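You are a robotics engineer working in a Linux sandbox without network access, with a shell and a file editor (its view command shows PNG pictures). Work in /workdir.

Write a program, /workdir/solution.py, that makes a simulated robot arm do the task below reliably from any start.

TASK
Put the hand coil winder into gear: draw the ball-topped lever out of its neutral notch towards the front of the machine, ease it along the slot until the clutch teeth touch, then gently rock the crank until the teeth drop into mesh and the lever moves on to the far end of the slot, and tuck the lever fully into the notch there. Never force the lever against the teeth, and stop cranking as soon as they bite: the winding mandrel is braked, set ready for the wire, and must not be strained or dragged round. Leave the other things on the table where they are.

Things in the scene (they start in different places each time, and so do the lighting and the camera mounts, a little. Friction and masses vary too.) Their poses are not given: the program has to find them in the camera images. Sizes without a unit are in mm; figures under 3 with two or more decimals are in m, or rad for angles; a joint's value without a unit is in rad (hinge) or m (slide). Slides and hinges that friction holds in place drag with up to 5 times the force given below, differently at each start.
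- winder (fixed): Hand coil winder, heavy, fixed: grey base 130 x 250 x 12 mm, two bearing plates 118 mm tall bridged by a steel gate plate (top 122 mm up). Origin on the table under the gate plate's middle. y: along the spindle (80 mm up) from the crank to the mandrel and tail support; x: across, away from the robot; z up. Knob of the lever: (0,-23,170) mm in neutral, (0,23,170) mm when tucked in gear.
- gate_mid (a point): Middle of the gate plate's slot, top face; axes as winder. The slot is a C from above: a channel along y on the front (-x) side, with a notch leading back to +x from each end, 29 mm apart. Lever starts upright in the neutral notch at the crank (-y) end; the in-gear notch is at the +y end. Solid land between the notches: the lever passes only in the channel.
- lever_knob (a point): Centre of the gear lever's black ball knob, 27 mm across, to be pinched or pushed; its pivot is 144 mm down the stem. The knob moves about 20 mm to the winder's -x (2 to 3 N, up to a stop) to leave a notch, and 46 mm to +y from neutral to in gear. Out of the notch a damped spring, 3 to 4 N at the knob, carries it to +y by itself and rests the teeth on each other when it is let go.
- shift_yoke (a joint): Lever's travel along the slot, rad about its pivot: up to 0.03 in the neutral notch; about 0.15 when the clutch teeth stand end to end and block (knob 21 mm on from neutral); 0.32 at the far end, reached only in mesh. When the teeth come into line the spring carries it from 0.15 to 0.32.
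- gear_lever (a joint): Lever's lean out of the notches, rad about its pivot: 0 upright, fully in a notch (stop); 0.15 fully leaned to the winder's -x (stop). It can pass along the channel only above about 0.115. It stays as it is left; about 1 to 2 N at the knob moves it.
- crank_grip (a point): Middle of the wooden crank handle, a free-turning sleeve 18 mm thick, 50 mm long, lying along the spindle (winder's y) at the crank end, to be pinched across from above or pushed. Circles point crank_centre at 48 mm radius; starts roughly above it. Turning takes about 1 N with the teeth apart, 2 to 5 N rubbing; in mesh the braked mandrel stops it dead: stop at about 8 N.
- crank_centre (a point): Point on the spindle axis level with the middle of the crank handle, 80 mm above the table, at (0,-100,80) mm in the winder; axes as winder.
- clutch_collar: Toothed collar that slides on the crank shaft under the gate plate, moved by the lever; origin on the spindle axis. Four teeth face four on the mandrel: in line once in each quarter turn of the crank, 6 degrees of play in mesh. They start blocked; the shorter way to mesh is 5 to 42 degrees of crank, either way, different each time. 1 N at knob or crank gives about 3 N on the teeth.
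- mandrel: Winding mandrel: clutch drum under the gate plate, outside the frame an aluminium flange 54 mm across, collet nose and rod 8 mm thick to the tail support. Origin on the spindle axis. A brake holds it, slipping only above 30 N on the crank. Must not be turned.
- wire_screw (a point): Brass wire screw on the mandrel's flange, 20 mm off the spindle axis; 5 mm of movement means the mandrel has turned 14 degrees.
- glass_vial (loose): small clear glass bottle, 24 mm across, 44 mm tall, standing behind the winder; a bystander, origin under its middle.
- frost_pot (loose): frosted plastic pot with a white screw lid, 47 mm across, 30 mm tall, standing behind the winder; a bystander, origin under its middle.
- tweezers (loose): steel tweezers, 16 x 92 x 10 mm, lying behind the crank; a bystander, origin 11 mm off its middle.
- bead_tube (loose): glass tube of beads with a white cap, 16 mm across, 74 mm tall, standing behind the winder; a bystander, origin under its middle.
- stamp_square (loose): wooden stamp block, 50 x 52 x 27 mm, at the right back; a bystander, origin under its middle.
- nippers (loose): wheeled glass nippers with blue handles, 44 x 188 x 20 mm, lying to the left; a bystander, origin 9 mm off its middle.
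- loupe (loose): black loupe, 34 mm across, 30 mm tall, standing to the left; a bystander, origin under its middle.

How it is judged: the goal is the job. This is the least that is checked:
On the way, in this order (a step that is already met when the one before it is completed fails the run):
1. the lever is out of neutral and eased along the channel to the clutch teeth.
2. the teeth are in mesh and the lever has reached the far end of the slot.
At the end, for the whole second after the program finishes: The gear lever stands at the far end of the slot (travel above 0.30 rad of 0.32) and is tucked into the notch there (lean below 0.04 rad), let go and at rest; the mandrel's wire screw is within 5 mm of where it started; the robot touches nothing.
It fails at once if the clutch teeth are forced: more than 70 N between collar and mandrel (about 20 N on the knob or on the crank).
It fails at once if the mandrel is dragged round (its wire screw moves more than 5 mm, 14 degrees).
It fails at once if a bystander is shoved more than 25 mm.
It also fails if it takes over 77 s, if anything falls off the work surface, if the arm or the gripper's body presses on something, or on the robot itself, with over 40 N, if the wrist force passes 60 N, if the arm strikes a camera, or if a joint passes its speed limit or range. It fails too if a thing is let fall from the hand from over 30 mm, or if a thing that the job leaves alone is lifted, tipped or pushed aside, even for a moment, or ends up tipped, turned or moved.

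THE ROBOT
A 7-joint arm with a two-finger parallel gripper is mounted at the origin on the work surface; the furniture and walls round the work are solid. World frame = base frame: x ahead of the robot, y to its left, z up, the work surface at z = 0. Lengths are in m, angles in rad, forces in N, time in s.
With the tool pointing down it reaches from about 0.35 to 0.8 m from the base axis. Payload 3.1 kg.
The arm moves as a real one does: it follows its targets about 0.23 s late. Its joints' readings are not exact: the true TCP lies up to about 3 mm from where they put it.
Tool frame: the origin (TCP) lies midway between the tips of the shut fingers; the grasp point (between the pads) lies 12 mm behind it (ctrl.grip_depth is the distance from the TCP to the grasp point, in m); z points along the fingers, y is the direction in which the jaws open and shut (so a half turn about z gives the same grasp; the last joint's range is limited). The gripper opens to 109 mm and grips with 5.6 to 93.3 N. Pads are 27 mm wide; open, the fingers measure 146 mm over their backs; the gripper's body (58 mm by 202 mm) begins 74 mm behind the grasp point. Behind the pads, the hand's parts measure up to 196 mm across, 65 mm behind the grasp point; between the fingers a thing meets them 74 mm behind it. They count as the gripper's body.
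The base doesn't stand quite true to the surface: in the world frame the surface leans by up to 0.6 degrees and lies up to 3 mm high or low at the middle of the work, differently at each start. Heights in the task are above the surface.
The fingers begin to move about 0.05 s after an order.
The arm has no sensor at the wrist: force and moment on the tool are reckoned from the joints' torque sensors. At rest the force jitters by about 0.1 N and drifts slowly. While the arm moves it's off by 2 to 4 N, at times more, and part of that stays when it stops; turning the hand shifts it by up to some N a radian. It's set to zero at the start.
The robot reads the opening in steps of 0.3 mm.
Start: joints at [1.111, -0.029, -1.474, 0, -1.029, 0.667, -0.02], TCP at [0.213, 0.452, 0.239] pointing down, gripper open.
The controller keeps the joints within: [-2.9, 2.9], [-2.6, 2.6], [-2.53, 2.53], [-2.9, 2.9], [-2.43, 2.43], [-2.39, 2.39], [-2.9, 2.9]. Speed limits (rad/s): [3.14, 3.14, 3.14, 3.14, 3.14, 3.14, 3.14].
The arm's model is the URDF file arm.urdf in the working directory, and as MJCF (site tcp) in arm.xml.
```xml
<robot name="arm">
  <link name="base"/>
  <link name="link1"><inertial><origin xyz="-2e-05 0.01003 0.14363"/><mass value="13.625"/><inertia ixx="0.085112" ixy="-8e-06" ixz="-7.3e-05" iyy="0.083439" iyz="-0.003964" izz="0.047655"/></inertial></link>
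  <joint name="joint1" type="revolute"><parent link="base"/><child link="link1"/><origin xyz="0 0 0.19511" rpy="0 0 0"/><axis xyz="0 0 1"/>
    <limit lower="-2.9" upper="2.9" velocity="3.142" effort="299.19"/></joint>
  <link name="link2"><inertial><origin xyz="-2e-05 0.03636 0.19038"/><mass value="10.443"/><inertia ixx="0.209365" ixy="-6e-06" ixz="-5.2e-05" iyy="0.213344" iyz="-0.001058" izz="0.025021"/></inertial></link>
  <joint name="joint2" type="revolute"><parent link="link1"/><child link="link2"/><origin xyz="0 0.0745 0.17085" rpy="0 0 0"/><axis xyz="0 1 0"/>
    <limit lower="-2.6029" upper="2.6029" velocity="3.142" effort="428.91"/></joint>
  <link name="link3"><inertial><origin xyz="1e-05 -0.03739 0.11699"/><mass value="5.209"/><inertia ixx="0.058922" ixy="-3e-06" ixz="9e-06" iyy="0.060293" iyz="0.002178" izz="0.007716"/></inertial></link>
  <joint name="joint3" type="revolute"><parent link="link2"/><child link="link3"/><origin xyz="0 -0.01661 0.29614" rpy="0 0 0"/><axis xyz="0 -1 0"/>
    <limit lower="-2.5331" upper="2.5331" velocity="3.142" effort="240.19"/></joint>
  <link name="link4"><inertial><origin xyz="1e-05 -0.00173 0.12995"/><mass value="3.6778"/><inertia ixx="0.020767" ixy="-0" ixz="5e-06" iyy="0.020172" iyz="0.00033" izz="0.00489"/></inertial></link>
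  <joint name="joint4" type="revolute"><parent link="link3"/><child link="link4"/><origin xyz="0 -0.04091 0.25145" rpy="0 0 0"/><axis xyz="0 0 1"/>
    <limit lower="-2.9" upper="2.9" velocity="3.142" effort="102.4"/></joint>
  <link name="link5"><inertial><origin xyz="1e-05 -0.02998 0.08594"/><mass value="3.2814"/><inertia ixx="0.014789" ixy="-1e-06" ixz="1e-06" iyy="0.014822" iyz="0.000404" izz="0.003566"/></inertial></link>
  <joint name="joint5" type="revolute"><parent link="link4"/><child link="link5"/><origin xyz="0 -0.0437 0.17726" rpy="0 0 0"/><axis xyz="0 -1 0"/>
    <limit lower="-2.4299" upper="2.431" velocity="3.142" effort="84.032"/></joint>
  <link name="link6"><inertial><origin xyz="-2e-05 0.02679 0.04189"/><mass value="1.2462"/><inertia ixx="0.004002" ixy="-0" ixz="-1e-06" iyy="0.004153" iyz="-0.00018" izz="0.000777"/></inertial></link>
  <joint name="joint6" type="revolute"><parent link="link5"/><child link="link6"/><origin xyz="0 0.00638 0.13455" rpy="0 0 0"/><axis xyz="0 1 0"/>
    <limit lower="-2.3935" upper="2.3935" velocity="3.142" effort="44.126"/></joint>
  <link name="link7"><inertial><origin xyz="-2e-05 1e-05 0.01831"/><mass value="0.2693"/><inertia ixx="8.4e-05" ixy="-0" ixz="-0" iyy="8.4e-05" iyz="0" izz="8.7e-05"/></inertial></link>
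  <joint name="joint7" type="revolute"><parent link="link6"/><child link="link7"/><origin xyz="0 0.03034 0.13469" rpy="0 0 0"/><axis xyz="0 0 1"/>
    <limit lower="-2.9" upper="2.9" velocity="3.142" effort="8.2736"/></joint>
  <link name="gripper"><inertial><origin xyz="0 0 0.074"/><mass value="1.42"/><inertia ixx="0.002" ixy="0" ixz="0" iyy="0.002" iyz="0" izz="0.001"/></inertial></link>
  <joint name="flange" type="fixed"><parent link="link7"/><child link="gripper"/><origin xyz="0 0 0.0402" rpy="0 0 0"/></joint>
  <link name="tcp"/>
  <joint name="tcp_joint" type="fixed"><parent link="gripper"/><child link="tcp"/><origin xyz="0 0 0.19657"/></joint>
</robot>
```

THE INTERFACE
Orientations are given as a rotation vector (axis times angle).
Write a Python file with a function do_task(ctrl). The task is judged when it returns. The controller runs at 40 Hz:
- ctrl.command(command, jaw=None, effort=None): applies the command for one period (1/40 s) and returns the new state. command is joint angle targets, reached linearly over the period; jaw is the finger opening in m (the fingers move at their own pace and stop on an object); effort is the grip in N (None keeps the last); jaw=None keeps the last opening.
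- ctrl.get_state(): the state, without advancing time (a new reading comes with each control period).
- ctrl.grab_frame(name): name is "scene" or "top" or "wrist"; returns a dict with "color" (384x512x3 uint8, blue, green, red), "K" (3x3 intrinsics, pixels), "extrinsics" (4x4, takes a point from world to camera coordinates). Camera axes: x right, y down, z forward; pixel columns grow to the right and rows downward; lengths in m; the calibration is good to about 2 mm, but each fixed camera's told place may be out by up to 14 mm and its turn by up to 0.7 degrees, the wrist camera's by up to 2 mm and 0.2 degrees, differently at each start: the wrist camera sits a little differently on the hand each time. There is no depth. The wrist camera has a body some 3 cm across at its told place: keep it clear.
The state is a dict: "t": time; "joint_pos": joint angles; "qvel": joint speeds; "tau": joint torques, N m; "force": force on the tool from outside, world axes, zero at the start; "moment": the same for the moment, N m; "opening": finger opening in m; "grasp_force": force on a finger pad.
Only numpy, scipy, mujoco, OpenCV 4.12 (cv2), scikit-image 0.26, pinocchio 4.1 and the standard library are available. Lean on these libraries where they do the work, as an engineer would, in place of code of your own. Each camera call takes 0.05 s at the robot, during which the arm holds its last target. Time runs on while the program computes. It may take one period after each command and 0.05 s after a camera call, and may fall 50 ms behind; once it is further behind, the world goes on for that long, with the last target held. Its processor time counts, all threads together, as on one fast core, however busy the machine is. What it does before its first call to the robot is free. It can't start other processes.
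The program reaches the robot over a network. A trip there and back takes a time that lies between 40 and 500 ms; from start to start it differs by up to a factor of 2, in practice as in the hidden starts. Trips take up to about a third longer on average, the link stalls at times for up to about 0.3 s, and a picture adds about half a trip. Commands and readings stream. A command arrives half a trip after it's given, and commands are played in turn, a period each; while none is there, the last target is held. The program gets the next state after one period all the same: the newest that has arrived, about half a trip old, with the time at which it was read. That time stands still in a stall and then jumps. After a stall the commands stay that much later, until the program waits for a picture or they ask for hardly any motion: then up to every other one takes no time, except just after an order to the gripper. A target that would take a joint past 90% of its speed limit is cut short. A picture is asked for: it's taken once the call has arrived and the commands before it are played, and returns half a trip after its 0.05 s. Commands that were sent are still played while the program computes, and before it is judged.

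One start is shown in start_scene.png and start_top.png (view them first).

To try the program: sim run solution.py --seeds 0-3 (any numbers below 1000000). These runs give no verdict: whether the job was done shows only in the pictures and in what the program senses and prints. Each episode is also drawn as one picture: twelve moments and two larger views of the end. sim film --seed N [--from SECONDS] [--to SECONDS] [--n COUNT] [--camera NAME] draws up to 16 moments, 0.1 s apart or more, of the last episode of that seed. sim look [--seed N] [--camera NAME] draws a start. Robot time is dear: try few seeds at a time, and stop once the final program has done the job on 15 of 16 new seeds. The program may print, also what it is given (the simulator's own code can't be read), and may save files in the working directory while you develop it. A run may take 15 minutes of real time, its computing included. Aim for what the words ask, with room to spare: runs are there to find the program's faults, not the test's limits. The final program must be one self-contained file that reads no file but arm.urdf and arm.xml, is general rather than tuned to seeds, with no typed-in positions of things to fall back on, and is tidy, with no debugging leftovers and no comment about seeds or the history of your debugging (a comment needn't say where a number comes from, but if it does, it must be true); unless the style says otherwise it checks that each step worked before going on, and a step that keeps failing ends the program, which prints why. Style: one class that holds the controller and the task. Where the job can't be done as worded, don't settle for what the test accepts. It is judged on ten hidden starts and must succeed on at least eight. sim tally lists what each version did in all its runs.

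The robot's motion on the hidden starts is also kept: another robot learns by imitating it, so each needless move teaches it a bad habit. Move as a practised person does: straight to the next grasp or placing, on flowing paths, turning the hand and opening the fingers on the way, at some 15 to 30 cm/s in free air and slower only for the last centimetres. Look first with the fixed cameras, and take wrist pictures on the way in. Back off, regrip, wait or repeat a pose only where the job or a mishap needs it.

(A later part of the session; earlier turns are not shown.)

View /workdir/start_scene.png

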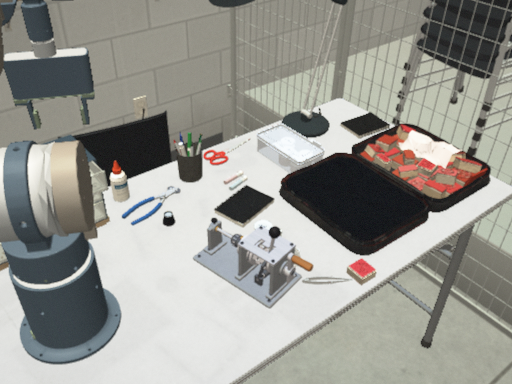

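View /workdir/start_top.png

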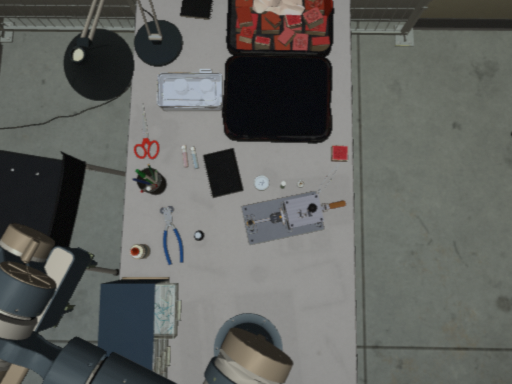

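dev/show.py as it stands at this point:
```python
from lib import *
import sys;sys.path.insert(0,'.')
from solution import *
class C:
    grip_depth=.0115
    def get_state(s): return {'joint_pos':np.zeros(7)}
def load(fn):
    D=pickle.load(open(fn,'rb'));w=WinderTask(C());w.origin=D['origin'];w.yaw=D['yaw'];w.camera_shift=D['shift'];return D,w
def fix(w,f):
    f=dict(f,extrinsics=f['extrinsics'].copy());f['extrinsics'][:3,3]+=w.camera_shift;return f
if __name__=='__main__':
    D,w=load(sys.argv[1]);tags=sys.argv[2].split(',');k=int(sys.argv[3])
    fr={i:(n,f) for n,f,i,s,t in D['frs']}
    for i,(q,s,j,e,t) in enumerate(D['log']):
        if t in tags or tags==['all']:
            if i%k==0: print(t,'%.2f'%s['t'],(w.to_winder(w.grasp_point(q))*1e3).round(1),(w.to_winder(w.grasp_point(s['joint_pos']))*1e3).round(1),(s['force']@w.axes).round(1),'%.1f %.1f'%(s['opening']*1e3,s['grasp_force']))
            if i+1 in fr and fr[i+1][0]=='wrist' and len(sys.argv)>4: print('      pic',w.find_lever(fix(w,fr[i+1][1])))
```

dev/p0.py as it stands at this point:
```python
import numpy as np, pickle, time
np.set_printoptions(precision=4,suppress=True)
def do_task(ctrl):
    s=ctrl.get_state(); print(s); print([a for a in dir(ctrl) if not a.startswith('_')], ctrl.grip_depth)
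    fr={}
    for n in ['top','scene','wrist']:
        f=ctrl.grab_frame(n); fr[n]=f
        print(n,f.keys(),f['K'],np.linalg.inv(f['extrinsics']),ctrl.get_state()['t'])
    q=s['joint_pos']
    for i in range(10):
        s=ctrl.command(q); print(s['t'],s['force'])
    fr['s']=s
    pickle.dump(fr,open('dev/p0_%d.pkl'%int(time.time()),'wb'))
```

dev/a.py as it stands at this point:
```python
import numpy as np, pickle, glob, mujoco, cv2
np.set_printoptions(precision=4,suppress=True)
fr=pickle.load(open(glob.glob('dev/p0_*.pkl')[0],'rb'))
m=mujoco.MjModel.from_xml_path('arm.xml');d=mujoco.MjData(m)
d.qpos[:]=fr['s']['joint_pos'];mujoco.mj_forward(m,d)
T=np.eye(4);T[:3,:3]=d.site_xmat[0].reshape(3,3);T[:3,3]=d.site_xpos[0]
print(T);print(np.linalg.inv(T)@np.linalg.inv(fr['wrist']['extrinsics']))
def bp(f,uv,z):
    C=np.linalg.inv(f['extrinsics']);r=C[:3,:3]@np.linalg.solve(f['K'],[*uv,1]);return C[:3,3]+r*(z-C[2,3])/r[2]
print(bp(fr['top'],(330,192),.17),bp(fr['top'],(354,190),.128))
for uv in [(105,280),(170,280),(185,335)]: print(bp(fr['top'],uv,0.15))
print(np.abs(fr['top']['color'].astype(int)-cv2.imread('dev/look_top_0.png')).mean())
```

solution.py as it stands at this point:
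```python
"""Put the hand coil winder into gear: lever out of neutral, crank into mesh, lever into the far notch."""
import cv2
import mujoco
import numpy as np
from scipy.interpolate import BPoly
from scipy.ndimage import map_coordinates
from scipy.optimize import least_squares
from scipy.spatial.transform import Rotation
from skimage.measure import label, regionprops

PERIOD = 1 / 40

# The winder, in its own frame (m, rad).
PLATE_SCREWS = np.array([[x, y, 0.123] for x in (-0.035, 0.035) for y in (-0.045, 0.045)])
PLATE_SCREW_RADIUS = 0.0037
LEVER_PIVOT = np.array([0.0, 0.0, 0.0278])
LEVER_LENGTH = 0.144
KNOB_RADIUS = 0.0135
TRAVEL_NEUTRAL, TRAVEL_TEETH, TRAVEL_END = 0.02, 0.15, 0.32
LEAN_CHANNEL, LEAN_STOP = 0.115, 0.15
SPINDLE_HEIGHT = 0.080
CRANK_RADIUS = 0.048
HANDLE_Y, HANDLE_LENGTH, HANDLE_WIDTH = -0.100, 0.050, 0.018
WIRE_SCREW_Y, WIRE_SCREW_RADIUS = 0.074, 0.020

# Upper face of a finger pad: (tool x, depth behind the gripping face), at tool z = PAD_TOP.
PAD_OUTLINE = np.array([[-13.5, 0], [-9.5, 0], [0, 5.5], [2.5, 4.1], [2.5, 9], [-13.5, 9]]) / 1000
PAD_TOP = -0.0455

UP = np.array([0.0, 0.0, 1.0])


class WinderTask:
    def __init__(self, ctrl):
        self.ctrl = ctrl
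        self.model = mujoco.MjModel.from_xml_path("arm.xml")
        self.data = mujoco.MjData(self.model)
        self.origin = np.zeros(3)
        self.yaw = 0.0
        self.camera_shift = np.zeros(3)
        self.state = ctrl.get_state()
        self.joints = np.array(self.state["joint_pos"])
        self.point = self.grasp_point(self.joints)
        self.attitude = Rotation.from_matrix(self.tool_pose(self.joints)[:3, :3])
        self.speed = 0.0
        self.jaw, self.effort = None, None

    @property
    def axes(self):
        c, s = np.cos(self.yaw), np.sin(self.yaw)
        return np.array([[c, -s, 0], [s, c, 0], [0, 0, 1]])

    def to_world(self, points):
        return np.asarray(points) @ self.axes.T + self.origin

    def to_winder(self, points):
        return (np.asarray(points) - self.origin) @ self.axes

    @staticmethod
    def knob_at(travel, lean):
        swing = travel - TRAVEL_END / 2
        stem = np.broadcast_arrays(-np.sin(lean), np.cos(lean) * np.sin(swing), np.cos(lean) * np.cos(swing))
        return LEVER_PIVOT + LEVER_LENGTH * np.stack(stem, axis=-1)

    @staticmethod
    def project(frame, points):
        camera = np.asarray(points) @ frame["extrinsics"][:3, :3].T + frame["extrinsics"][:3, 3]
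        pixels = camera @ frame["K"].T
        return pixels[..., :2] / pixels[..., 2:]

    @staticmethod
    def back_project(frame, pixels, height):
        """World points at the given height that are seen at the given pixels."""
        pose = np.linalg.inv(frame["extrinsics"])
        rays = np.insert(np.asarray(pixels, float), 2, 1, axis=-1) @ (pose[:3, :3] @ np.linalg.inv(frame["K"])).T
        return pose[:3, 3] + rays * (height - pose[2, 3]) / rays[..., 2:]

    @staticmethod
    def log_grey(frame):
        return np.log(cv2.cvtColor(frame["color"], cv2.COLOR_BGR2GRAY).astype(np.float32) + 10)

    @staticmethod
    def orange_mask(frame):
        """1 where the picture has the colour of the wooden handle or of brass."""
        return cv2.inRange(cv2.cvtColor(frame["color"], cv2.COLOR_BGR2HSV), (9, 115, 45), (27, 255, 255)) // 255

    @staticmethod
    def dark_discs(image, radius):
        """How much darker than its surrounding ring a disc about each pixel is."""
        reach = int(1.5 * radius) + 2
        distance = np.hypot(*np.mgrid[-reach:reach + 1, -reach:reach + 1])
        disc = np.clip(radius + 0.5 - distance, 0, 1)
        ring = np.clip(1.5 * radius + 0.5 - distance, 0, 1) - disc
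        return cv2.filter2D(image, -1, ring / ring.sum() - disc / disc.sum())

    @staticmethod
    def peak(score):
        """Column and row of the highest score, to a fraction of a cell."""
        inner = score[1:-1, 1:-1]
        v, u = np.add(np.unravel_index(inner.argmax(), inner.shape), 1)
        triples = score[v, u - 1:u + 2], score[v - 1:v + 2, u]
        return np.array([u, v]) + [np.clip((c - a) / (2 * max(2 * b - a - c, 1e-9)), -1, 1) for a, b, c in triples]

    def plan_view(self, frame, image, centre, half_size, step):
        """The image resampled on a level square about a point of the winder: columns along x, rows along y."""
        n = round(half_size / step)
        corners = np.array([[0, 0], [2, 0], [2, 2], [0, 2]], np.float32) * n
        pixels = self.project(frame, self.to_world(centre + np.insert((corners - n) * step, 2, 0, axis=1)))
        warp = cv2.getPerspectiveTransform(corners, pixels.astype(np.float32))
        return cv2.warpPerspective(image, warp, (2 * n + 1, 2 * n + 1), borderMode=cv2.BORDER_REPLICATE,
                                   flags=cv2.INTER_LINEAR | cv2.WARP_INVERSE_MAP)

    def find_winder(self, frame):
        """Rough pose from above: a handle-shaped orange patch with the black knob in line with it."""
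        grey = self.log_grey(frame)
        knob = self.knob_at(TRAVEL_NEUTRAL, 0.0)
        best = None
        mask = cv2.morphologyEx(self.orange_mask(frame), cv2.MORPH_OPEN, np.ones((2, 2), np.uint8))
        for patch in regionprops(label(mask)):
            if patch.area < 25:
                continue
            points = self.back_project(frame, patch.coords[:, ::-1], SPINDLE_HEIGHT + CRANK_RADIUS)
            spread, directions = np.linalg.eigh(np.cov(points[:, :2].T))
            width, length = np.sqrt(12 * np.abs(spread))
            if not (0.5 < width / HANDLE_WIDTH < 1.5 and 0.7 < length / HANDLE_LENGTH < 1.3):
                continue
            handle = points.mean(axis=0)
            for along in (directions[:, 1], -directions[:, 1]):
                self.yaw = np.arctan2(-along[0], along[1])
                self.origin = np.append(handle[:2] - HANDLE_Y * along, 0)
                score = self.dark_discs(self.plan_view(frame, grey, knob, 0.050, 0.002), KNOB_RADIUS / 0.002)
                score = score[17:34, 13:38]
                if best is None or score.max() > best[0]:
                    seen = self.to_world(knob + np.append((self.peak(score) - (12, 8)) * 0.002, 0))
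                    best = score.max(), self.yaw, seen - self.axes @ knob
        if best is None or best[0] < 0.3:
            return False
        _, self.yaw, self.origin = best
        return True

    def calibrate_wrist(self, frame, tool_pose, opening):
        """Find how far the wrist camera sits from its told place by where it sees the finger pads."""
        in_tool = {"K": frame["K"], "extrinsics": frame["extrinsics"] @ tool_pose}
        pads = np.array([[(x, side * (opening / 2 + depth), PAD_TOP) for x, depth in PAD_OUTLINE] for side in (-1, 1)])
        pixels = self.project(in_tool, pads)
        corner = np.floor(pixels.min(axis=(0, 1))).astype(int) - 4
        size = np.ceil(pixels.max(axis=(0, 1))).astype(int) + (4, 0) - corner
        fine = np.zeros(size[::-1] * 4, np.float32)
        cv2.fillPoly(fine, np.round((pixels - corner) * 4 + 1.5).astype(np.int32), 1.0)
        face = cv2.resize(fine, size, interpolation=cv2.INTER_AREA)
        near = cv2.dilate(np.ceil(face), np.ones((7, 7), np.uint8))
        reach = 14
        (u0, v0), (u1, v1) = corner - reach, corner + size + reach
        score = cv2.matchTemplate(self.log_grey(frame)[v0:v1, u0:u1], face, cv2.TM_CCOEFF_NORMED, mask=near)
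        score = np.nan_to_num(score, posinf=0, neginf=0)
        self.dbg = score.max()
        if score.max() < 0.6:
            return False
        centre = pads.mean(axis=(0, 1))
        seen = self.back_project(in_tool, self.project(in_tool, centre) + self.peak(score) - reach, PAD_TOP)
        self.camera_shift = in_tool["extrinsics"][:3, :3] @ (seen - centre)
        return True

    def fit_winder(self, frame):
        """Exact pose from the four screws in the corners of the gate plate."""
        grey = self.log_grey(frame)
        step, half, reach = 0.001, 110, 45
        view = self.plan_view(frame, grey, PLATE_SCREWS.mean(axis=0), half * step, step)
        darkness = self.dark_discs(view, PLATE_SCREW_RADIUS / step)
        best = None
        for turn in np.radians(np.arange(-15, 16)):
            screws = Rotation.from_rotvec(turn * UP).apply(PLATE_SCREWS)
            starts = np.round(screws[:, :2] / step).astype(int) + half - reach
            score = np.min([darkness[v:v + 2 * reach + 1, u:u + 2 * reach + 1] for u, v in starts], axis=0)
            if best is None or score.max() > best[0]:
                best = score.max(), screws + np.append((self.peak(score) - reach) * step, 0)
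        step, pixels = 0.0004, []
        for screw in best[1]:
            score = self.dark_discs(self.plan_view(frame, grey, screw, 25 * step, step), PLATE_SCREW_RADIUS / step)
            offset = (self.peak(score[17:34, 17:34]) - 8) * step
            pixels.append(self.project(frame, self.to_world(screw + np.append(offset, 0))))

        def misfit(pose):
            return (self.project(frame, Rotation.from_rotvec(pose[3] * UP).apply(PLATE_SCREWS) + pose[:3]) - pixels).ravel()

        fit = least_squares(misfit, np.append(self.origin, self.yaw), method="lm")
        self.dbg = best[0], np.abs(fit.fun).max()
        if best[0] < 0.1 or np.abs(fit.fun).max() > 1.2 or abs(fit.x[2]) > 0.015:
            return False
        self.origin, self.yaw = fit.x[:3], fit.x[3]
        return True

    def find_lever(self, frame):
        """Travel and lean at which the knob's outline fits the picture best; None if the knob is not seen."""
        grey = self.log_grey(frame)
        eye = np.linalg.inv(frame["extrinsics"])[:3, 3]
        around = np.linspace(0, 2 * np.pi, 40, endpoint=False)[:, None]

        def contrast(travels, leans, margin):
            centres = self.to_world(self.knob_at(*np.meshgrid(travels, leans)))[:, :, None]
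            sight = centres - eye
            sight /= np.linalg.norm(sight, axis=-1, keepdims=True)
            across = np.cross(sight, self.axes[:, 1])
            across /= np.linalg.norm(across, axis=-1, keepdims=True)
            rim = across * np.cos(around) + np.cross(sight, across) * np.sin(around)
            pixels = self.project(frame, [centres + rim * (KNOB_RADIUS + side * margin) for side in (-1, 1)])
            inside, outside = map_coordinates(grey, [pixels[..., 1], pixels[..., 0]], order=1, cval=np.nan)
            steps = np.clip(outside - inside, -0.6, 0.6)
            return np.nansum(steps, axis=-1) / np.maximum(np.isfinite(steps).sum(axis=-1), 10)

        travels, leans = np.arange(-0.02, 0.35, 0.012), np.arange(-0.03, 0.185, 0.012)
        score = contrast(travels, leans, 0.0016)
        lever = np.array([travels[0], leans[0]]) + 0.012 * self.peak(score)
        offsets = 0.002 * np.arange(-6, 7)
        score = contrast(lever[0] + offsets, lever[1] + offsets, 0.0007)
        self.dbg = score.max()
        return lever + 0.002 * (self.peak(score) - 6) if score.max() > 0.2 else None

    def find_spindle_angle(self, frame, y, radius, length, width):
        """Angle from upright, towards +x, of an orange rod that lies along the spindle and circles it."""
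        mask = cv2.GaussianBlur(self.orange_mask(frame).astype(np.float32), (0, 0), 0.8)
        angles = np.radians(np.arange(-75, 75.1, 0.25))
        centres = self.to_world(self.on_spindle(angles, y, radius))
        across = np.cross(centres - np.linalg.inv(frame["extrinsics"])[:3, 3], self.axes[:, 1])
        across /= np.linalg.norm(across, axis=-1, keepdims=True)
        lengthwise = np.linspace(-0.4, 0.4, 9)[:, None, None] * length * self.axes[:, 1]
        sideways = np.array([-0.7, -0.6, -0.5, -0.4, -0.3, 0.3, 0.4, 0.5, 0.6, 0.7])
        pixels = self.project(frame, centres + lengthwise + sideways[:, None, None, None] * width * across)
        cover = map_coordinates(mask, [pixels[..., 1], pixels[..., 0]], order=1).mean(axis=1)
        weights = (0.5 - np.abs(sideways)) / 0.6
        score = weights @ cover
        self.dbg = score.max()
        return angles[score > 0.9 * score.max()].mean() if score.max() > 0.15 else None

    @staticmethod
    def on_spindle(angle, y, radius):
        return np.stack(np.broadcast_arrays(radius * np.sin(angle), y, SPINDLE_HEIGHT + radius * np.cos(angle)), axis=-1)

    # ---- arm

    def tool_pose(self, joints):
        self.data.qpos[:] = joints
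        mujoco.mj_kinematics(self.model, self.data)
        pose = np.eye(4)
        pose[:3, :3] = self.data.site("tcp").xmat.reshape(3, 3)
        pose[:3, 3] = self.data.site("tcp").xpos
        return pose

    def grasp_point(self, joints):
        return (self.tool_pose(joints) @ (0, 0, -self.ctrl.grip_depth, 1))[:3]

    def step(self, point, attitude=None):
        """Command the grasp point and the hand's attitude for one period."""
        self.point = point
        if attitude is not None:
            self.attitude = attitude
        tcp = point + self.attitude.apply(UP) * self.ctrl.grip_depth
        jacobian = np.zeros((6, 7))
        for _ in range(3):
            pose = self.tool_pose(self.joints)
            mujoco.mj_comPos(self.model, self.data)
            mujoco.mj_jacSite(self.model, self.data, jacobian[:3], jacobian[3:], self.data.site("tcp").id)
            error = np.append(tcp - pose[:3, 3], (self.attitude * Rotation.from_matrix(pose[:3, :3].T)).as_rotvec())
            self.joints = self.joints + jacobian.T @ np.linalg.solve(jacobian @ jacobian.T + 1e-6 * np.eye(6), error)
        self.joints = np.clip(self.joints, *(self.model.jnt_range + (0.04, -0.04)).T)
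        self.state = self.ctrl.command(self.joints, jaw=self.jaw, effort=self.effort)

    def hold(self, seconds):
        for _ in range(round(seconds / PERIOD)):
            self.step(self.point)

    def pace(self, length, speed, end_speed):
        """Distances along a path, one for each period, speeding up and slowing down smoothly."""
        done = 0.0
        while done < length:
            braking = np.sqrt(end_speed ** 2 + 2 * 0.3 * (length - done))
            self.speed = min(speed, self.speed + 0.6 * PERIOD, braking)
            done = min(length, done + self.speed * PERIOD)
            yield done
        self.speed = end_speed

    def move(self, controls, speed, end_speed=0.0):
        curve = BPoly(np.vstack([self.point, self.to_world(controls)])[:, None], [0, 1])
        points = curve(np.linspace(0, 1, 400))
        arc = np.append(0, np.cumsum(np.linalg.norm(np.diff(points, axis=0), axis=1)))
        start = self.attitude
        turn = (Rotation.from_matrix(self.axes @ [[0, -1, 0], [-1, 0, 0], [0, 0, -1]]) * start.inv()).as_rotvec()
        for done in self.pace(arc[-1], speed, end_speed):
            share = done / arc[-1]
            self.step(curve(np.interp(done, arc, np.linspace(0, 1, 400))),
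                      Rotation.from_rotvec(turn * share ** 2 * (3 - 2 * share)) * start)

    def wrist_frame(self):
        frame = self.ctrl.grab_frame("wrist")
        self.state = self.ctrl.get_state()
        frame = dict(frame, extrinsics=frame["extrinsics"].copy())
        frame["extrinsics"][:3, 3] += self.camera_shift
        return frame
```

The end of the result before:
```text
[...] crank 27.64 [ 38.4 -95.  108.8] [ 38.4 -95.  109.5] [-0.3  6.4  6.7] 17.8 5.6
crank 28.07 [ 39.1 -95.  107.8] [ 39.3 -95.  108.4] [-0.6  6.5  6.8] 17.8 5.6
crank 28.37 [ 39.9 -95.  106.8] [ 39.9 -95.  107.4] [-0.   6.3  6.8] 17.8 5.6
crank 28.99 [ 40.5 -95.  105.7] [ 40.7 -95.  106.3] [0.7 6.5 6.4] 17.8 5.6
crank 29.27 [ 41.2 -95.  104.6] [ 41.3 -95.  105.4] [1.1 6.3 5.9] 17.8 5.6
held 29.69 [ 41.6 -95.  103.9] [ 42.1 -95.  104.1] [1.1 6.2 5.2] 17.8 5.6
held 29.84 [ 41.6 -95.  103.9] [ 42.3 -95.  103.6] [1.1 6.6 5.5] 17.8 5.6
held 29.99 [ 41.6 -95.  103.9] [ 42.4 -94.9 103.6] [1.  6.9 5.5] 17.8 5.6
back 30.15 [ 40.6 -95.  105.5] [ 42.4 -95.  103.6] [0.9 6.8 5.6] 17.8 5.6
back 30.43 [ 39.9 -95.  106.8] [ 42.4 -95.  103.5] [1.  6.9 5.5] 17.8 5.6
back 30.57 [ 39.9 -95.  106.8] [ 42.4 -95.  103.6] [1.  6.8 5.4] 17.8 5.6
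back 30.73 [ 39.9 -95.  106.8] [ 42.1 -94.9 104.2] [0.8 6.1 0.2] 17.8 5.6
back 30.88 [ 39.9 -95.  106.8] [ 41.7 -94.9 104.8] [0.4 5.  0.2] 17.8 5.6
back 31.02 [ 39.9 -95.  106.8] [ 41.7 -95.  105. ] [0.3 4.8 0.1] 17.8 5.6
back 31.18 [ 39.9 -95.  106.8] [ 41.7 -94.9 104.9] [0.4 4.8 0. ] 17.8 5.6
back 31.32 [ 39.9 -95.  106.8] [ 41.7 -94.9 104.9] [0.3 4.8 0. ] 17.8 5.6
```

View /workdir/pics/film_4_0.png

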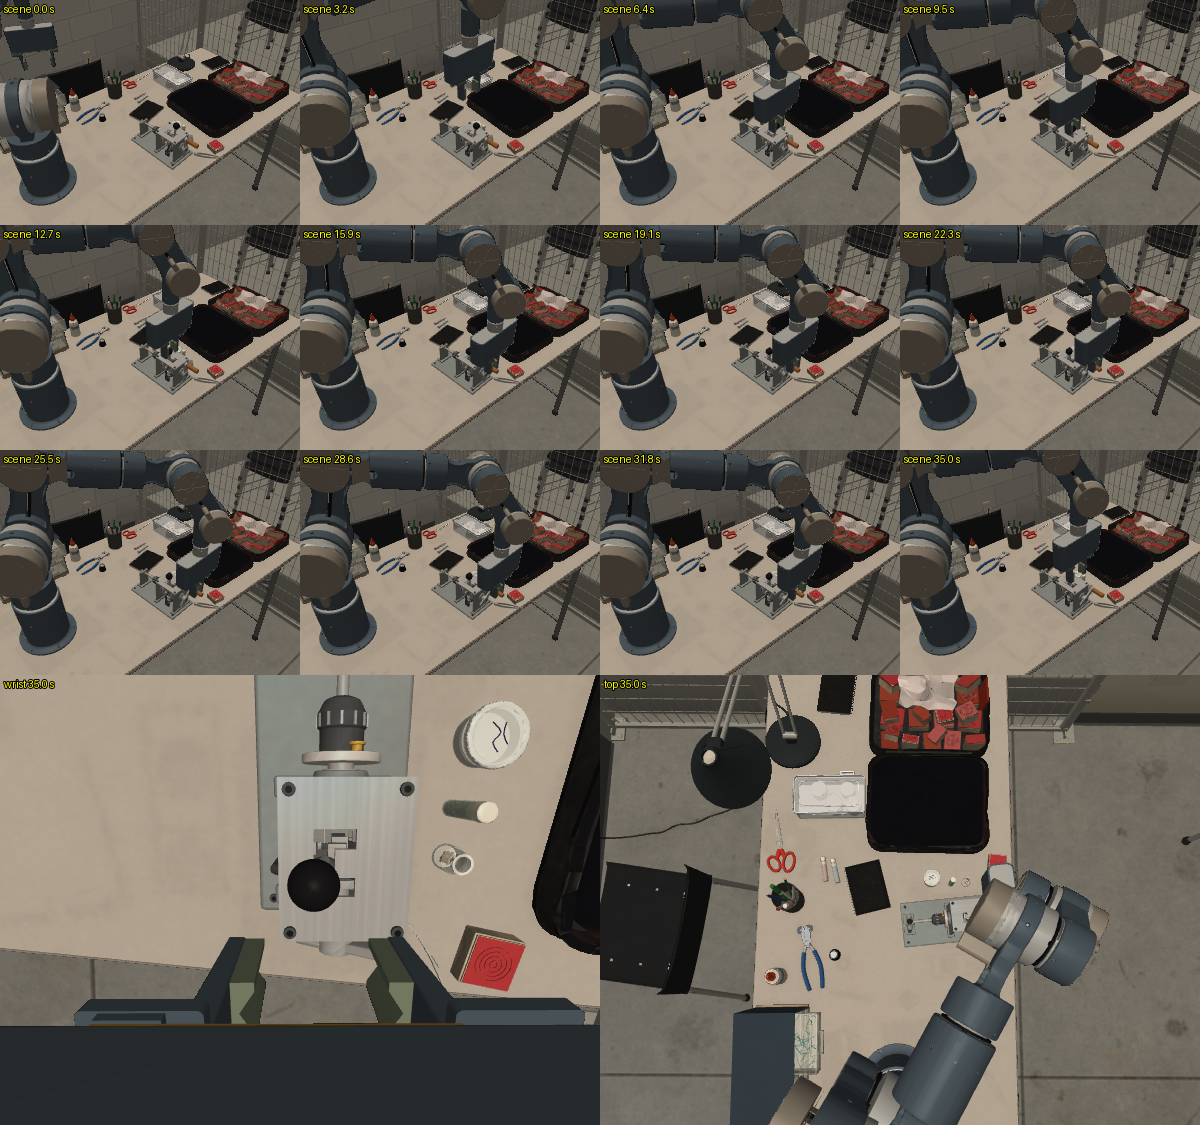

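```bash
cd /workdir; cp solution.py dev/v0.py; cat > solution.py <<'E'
"""Put the hand coil winder into gear.

The top camera finds the winder roughly and the wrist camera fixes it on the way in. The hand points down
throughout, with its jaws across the winder and its camera on the mandrel's side, so that it can pinch the knob,
hold the crank and watch the lever without turning. Lengths are in m, angles in rad, forces in N.
"""
import cv2
import mujoco
import numpy as np
from scipy.interpolate import BPoly
from scipy.ndimage import map_coordinates
from scipy.optimize import least_squares
from scipy.spatial.transform import Rotation
from skimage.measure import label, regionprops

UP = np.array([0.0, 0.0, 1.0])

# The winder, in its own frame. Crank and wire screw angles count from upright towards +x.
PLATE_SCREWS = np.array([[x, y, 0.123] for x in (-0.035, 0.035) for y in (-0.045, 0.045)])
PLATE_SCREW_RADIUS = 0.0037
LEVER_PIVOT = np.array([0.0, 0.0, 0.0278])
LEVER_LENGTH = 0.144
KNOB_RADIUS = 0.0135
TRAVEL_NEUTRAL, TRAVEL_TEETH, TRAVEL_END = 0.02, 0.15, 0.32
LEAN_CHANNEL, LEAN_STOP = 0.115, 0.15
SPINDLE_HEIGHT = 0.080
CRANK_RADIUS = 0.048
HANDLE_Y, HANDLE_LENGTH, HANDLE_WIDTH = -0.100, 0.050, 0.018
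WIRE_SCREW_Y, WIRE_SCREW_RADIUS, WIRE_SCREW_LENGTH, WIRE_SCREW_WIDTH = 0.072, 0.020, 0.005, 0.007
TOOTH_PITCH = np.pi / 2

# The hand. A pad's outline is that of its upper face: (tool x, depth behind the gripping face) at tool z PAD_TOP.
PAD_OUTLINE = np.array([[-13.5, 0], [-9.5, 0], [0, 5.5], [2.5, 4.1], [2.5, 9], [-13.5, 9]]) / 1000
PAD_TOP = -0.0455
HAND_IN_WINDER = np.array([[0, -1, 0], [-1, 0, 0], [0, 0, -1]])
JAW_CLEAR = 0.050
JAW_SLACK = 0.001
GRIP = 6.0
HANDLE_GRIP_Y = -0.095

# Motion.
PERIOD = 1 / 40
ACCELERATION, BRAKING = 0.6, 0.3
FREE_SPEED, NEAR_SPEED, LEVER_SPEED, CRANK_SPEED, CREEP_SPEED = 0.28, 0.18, 0.03, 0.016, 0.006
CREEP_COAST = 0.0015
MAX_LEAD = 0.012
BUMP_FORCE, LEVER_FORCE, BITE_FORCE, STIFF_CRANK_FORCE = 20.0, 16.0, 8.0, 13.0
ROCK_STEP, CRANK_RANGE = np.radians(4), np.radians(60)
TRIES = 3


class WinderTask:
    def __init__(self, ctrl):
        self.ctrl = ctrl
        self.model = mujoco.MjModel.from_xml_path("arm.xml")
        self.data = mujoco.MjData(self.model)
        self.state = ctrl.get_state()

        # What is commanded: joints, grasp point and attitude in the world, speed along the path, jaw opening.
        self.joints = np.array(self.state["joint_pos"])
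        self.point = self.grasp_point(self.joints)
        self.attitude = Rotation.from_matrix(self.tool_pose(self.joints)[:3, :3])
        self.speed = 0.0
        self.jaw = None

        # What has been seen or felt.
        self.camera_shift = np.zeros(3)
        self.origin, self.yaw = np.zeros(3), 0.0
        self.travel = self.lean = self.crank = self.wire_screw = None
        self.held_width = self.rest_force = None

    # ------------------------------------------------------------------ the task

    def run(self):
        try:
            self.attempt(self.survey)
            self.fly_in()
            self.attempt(self.inspect)
            self.attempt(self.shift_to_teeth)
            self.attempt(self.crank_into_mesh)
            self.attempt(self.tuck_lever)
            self.move([self.target + 0.06 * UP], NEAR_SPEED)
            self.settle()
            print(f"In gear: travel {self.travel:.3f} rad, lean {self.lean:.3f} rad.")
        except RuntimeError as error:
            print(f"Stopped: {error}.")
            self.jaw = JAW_CLEAR
            self.point = self.grasp_point(self.state["joint_pos"])
            self.hold(0.5)

    @staticmethod
    def attempt(step):
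        """Repeat a step until it reports no problem."""
        for _ in range(TRIES):
            problem = step()
            if problem is None:
                return
            print(f"{step.__name__}: {problem}")
        raise RuntimeError(f"{step.__name__} failed {TRIES} times, {problem}")

    def survey(self):
        """Look before moving: the wrist camera at the fingers, the fixed cameras at the winder."""
        if not self.calibrate_wrist(self.ctrl.grab_frame("wrist"), self.ctrl.get_state()):
            return "the finger pads are not seen"
        if not any(self.find_winder(self.ctrl.grab_frame(name)) for name in ("top", "scene")):
            return "the winder is not seen"
        return None

    def fly_in(self):
        """Swing round the base to above the knob, arriving on the way down."""
        above = self.knob_at(TRAVEL_NEUTRAL, 0.0) + 0.11 * UP
        start, end = self.point, self.to_world(above)
        between = (2 * start + end) / 3
        between[:2] *= np.hypot(*start[:2]) / np.hypot(*between[:2])
        between[2] = end[2] + 0.06
        self.move([self.to_winder(between), above + 0.10 * UP, above], FREE_SPEED, end_speed=0.10)

    def inspect(self):
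        frame = self.wrist_frame()
        if not self.fit_winder(frame):
            return "the gate plate's screws are not seen"
        if not self.find_lever(frame):
            return "the knob is not seen"
        self.crank = self.find_spindle_angle(frame, HANDLE_Y, CRANK_RADIUS, HANDLE_LENGTH, HANDLE_WIDTH)
        return "the crank handle is not seen" if self.crank is None else None

    def shift_to_teeth(self):
        """Draw the lever out of neutral and let its spring bring it, in the fingers, up to the teeth."""
        if not self.pinch_knob():
            return self.release_knob() or "the knob is not between the fingers"
        drawn = self.lean_lever(LEAN_STOP - 0.007)
        if drawn:
            self.move([self.knob_at(TRAVEL_TEETH - 0.01, LEAN_STOP - 0.007)], LEVER_SPEED)
            self.settle()
        problem = self.release_knob()
        if not problem and not (self.lean > LEAN_CHANNEL and self.travel > TRAVEL_TEETH - 0.02):
            problem = f"the lever is not at the teeth (travel {self.travel:.3f}, lean {self.lean:.3f})"
        return problem

    def crank_into_mesh(self):
        """Turn the crank until the lever moves on, then make for the knob and see it at the far end."""
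        if self.travel < TRAVEL_END - 0.02:
            held = self.take_handle()
            if held:
                self.rock_crank()
            self.jaw = JAW_CLEAR
            self.hold(0.1)
            lookout = self.knob_at(TRAVEL_END, self.lean) + (0, -0.065, 0.012)
            rise = np.append(self.target[:2], lookout[2])
            self.move([rise, rise, lookout], NEAR_SPEED, end_speed=0.08)
            if not held:
                self.crank = self.find_spindle_angle(self.wrist_frame(), HANDLE_Y, CRANK_RADIUS, HANDLE_LENGTH,
                                                     HANDLE_WIDTH) or self.crank
                return "the crank handle is not between the fingers"
        if self.watch_lever(TRAVEL_END - 0.015, looks=8):
            return None
        return f"the lever is not at the far end (travel {self.travel:.3f})"

    def tuck_lever(self):
        if not self.pinch_knob():
            return self.release_knob() or "the knob is not between the fingers"
        self.lean_lever(-0.004)
        problem = self.release_knob()
        if not problem and not (self.lean < 0.015 and self.travel > TRAVEL_END - 0.02):
            problem = f"the lever is not in the notch (travel {self.travel:.3f}, lean {self.lean:.3f})"
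        return problem

    # ------------------------------------------------------------------ lever and crank

    def pinch_knob(self):
        knob = self.knob_at(self.travel, self.lean)
        in_line = np.append(knob[0], (knob + self.target)[1:] / 2)
        self.jaw = JAW_CLEAR
        self.move([in_line, knob], NEAR_SPEED)
        return self.pinch(2 * KNOB_RADIUS)

    def lean_lever(self, lean):
        goal = self.knob_at(self.travel, lean)
        way = np.sign(lean - self.lean) * -1
        return self.push(goal, way, LEVER_SPEED, lambda force: abs(force[0]) > LEVER_FORCE)

    def release_knob(self):
        """Let go and see where the lever stands, and the wire screw, which is in close view from here."""
        self.jaw = JAW_CLEAR
        self.hold(0.15)
        frame = self.wrist_frame()
        if self.wire_screw is None:
            self.wire_screw = self.find_spindle_angle(frame, WIRE_SCREW_Y, WIRE_SCREW_RADIUS, WIRE_SCREW_LENGTH,
                                                      WIRE_SCREW_WIDTH)
        return None if self.find_lever(frame) else "the knob is not seen"

    def watch_lever(self, travel, looks):
        """Whether the lever is seen to get beyond the given travel."""
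        return any(self.find_lever(self.wrist_frame()) and self.travel > travel for _ in range(looks))

    def take_handle(self):
        """Slide off the knob, come down over the handle and hold it loosely, so that it can roll on the pads."""
        handle = self.on_spindle(self.crank, HANDLE_GRIP_Y, CRANK_RADIUS)
        here = self.target
        self.move([(here[0], handle[1], here[2]), np.append(handle[:2], here[2]), handle], NEAR_SPEED)
        if not self.pinch(HANDLE_WIDTH):
            return False
        self.jaw = self.held_width + JAW_SLACK
        return True

    def crank_stops(self):
        """Crank angles to try, likeliest first. The teeth are in line half a pitch from the wire screw's angle."""
        if self.wire_screw is None:
            likeliest, onward, way = self.crank, 12, 1.0 if self.crank < 0 else -1.0
        else:
            turn = (self.wire_screw - self.crank) % TOOTH_PITCH - TOOTH_PITCH / 2
            likeliest, onward, way = self.crank + turn, 2, np.sign(turn)
        steps = np.append(np.arange(onward + 1), -np.arange(1, TOOTH_PITCH / ROCK_STEP - onward + 1))
        stops = likeliest + way * ROCK_STEP * steps
        return stops[np.abs(stops) < CRANK_RANGE]

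    def rock_crank(self):
        """Turn from stop to stop until the lever moves on; push harder only while the teeth are seen to be apart."""
        moved_on = self.travel + 0.02
        limit = BITE_FORCE
        for angle in self.crank_stops():
            while True:
                reached = self.turn_crank(angle, limit)
                for _ in range(3):
                    if not self.find_lever(self.wrist_frame()) or self.travel > moved_on:
                        return
                if reached:
                    break
                if limit == STIFF_CRANK_FORCE or self.travel > TRAVEL_TEETH + 0.02:
                    return
                limit = STIFF_CRANK_FORCE

    def turn_crank(self, angle, limit):
        start, way = self.crank, np.sign(angle - self.crank)
        goal = self.on_spindle(angle, HANDLE_GRIP_Y, CRANK_RADIUS)
        bend = self.on_spindle((start + angle) / 2, HANDLE_GRIP_Y, CRANK_RADIUS / np.cos((angle - start) / 2))

        def bites(force):
            self.crank = np.arcsin(np.clip(self.held_x(way) / CRANK_RADIUS, -1, 1))
            return -way * force[0] * np.cos(self.crank) > limit

        return self.push(goal, way, CRANK_SPEED, bites, bend)

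    def pinch(self, width):
        """Close on a thing once the hand is there; whether it is as wide as expected."""
        self.settle()
        self.rest_force = self.state["force"]
        self.jaw = 0.0
        self.hold_until(lambda: self.state["grasp_force"] > GRIP / 2, 1.5)
        self.held_width = self.state["opening"]
        return abs(self.held_width - width) < 0.005

    def held_x(self, way):
        """Where across the winder the held thing is, lying against the pad that pushes it the given way."""
        return self.position[0] - way * (self.state["opening"] - self.held_width) / 2

    def push(self, goal, way, speed, too_hard, bend=None):
        """Bring the held thing to the goal across the winder; False if that takes too much force.

        The arm gives way under load, so its target creeps on past the goal until the thing itself is arriving.
        """
        def strained():
            return too_hard((self.state["force"] - self.rest_force) @ self.axes)

        lead = max(0.0, way * (self.target[0] - self.held_x(way))) * np.array([way, 0, 0])
        path = [goal + lead] if bend is None else [bend + lead, goal + lead]
        free = self.move(path, speed, end_speed=CREEP_SPEED, stop=strained)
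        read_at = self.state["t"]
        while free and way * (goal[0] - self.held_x(way)) > CREEP_COAST:
            fresh, read_at = self.state["t"] > read_at, self.state["t"]
            self.step(self.point + fresh * way * CREEP_SPEED * PERIOD * self.axes[:, 0])
            free = not strained() and way * (self.target[0] - goal[0]) < MAX_LEAD
        self.speed = 0.0
        if not free:
            self.step(self.grasp_point(self.state["joint_pos"]))
        return free

    # ------------------------------------------------------------------ the arm

    def tool_pose(self, joints):
        self.data.qpos[:] = joints
        mujoco.mj_kinematics(self.model, self.data)
        pose = np.eye(4)
        pose[:3, :3] = self.data.site("tcp").xmat.reshape(3, 3)
        pose[:3, 3] = self.data.site("tcp").xpos
        return pose

    def grasp_point(self, joints):
        return (self.tool_pose(joints) @ (0, 0, -self.ctrl.grip_depth, 1))[:3]

    @property
    def target(self):
        """The commanded grasp point in the winder's frame."""
        return self.to_winder(self.point)

    @property
    def position(self):
        """The measured grasp point in the winder's frame."""
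        return self.to_winder(self.grasp_point(self.state["joint_pos"]))

    def step(self, point):
        """Command the grasp point, in the world, for one period."""
        self.point = point
        tcp = point + self.attitude.apply(UP) * self.ctrl.grip_depth
        jacobian = np.zeros((6, 7))
        for _ in range(3):
            pose = self.tool_pose(self.joints)
            mujoco.mj_comPos(self.model, self.data)
            mujoco.mj_jacSite(self.model, self.data, jacobian[:3], jacobian[3:], self.data.site("tcp").id)
            turn = (self.attitude * Rotation.from_matrix(pose[:3, :3].T)).as_rotvec()
            error = np.append(tcp - pose[:3, 3], turn)
            self.joints = self.joints + jacobian.T @ np.linalg.solve(jacobian @ jacobian.T + 1e-6 * np.eye(6), error)
        self.joints = np.clip(self.joints, *(self.model.jnt_range + (0.04, -0.04)).T)
        self.state = self.ctrl.command(self.joints, jaw=self.jaw, effort=GRIP)

    def hold(self, seconds):
        self.hold_until(lambda: False, seconds)

    def hold_until(self, done, seconds):
        for _ in range(round(seconds / PERIOD)):
            if done():
                return
            self.step(self.point)

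    def settle(self):
        """Let the arm catch up with its target."""
        self.hold_until(lambda: np.linalg.norm(self.position - self.target) < 0.002, 0.7)

    def move(self, controls, speed, end_speed=0.0, stop=lambda: False):
        """Follow a Bezier curve given in the winder's frame, squaring the hand to the winder; False if stopped."""
        curve = BPoly(np.vstack([self.point, self.to_world(controls)])[:, None], [0, 1])
        knots = np.linspace(0, 1, 200)
        arc = np.append(0, np.cumsum(np.linalg.norm(np.diff(curve(knots), axis=0), axis=1)))
        attitude, force = self.attitude, self.state["force"]
        turn = (Rotation.from_matrix(self.axes @ HAND_IN_WINDER) * attitude.inv()).as_rotvec()
        done, length = 0.0, arc[-1]
        while done < length:
            self.speed = min(speed, self.speed + ACCELERATION * PERIOD,
                             np.sqrt(end_speed ** 2 + 2 * BRAKING * (length - done)))
            done = min(length, done + self.speed * PERIOD)
            share = done / length
            self.attitude = Rotation.from_rotvec(turn * share ** 2 * (3 - 2 * share)) * attitude
            self.step(curve(np.interp(done, arc, knots)))
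            if stop():
                return False
            if np.linalg.norm(self.state["force"] - force) > BUMP_FORCE:
                raise RuntimeError("the hand has run into something")
        self.speed = end_speed
        return True

    # ------------------------------------------------------------------ the winder's geometry

E
python - <<'E'
old=open('/workdir/dev/v0.py').read()
geo=old[old.index("    @property\n    def axes"):old.index("    @staticmethod\n    def project")]
ons=old[old.index("    @staticmethod\n    def on_spindle"):old.index("    # ---- arm")]
vis=old[old.index("    @staticmethod\n    def project"):old.index("    @staticmethod\n    def on_spindle")]
wf=old[old.index("    def wrist_frame"):]
wf=wf.replace("    def wrist_frame(self):\n",'    def wrist_frame(self):\n        """A wrist picture, with the camera\'s place corrected."""\n')
import re
vis=re.sub(r" *self\.dbg = .*\n","",vis)
vis=vis.replace("def calibrate_wrist(self, frame, tool_pose, opening):","def calibrate_wrist(self, frame, state):")
vis=vis.replace('@ tool_pose}','@ self.tool_pose(state["joint_pos"])}')
vis=vis.replace('''        pads = np.array([[(x, side * (opening / 2 + depth)''','''        half = state["opening"] / 2
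        pads = np.array([[(x, side * (half + depth)''')
vis=vis.replace("Travel and lean at which the knob's outline fits the picture best; None if the knob is not seen.","Take the travel and lean at which the knob's outline fits the picture best; False if it is not seen.")
vis=vis.replace("        return lever + 0.002 * (self.peak(score) - 6) if score.max() > 0.2 else None\n","        if score.max() < 0.2:\n            return False\n        self.travel, self.lean = lever + 0.002 * (self.peak(score) - 6)\n        return True\n")
s=open('/workdir/solution.py').read()+geo+ons+"    # ------------------------------------------------------------------ seeing\n\n"+wf+"\n"+vis+"\ndef do_task(ctrl):\n    WinderTask(ctrl).run()\n"
open('/workdir/solution.py','w').write(s)
E
cat > dev/x3.py <<'E'
def do_task(ctrl):
    r=Rec(ctrl);w=WinderTask(r)
    def wrap(n):
        f=getattr(w,n)
        def g(*a,**k):
            old=r.tag;r.tag=n;t=w.state['t'];out=f(*a,**k);r.tag=old
            print('%5.2f-%5.2f'%(t,w.state['t']),n,np.round(a,3),out,'lever',np.round([w.travel or 0,w.lean or 0],3),'crank %.1f screw %.1f'%tuple(np.degrees([w.crank or 0,w.wire_screw or 0])));return out
        g.__name__=n;setattr(w,n,g)
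    for n in 'fly_in inspect pinch_knob lean_lever release_knob take_handle turn_crank rock_crank crank_into_mesh'.split(): wrap(n)
    try: w.run()
    finally: print(w.camera_shift);r.save(w,'x3')
E
cat > dev/t2.py <<'E'
from show import *
D,w=load('dev/x2_60.pkl')
n,f,i,s,t=D['frs'][0];print(w.calibrate_wrist(f,s),w.camera_shift,D['shift'])
fr=pickle.load(open(__import__('glob').glob('dev/p0_*.pkl')[0],'rb'))
for s in range(12):
  for c in ('top','scene'):
    f=dict(fr[c]);f['color']=cv2.imread(f'dev/look_{c}_{s}.png');print(c,w.find_winder(f),w.origin,'%.1f'%np.degrees(w.yaw),end=' | ')
  print()
D,w=load('dev/x2_60.pkl')
for n,f,i,s,t in D['frs'][2:14]+D['frs'][14::8]:
    f=fix(w,f);a=w.find_spindle_angle(f,WIRE_SCREW_Y, WIRE_SCREW_RADIUS, WIRE_SCREW_LENGTH,WIRE_SCREW_WIDTH);print(t,w.find_lever(f),np.array([w.travel,w.lean]),a and np.degrees(a))
E
python dev/t2.py
```

```text
True [0.0028 0.0021 0.0006] [0.0028 0.0021 0.0006]
top True [ 0.4706 -0.1954  0.    ] 5.9 | scene True [ 0.4734 -0.1886  0.    ] 2.3 | 
top True [ 0.4976 -0.1413  0.    ] 37.9 | scene True [ 0.4355 -0.1821  0.    ] 32.6 | 
top True [ 0.4678 -0.1777  0.    ] 11.1 | scene True [ 0.4312 -0.1851  0.    ] 3.3 | 
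top True [ 0.4898 -0.1455  0.    ] 29.6 | scene True [ 0.4465 -0.186   0.    ] 21.4 | 
top True [ 0.439  -0.1417  0.    ] 21.9 | scene True [ 0.4243 -0.1635  0.    ] 14.1 | 
top True [ 0.4432 -0.1515  0.    ] 21.1 | scene True [ 0.3874 -0.2059  0.    ] 17.9 | 
top True [ 0.4733 -0.134   0.    ] 22.2 | scene True [ 0.4214 -0.1838  0.    ] 22.0 | 
top True [ 0.45   -0.1671  0.    ] 13.5 | scene True [ 0.3919 -0.2097  0.    ] 11.0 | 
top True [ 0.4577 -0.1311  0.    ] 34.1 | scene True [ 0.4104 -0.1682  0.    ] 28.8 | 
top True [ 0.4983 -0.1913  0.    ] 31.9 | scene True [ 0.4666 -0.2094  0.    ] 30.4 | 
top True [ 0.4692 -0.1179  0.    ] 11.3 | scene True [ 0.4356 -0.1519  0.    ] 4.1 | 
top True [ 0.4242 -0.1717  0.    ] 6.6 | scene True [ 0.4159 -0.2107  0.    ] 0.9 | 
 True [ 0.0181 -0.0011] 24.750000000000004
pinch True [ 0.0215 -0.0046] 24.5
pinch True [ 0.0208 -0.0034] 25.000000000000004
draw True [0.0271 0.1124] 24.499999999999996
stop True [0.0258 0.1471] 24.000000000000004
ease True [0.1465 0.1461] 25.125
release True [0.1475 0.145 ] 24.5
tocrank True [0.1484 0.145 ] None
crank True [0.1484 0.145 ] None
crank True [0.1464 0.145 ] None
crank True [0.147  0.1451] None
crank True [0.149  0.1451] None
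crank True [0.1492 0.143 ] None
crank True [0.1495 0.1449] None
crank True [0.1475 0.143 ] None
crank True [0.1491 0.143 ] None
crank True [0.1468 0.143 ] None
crank True [0.1484 0.141 ] None
crank True [0.1523 0.1444] None
```

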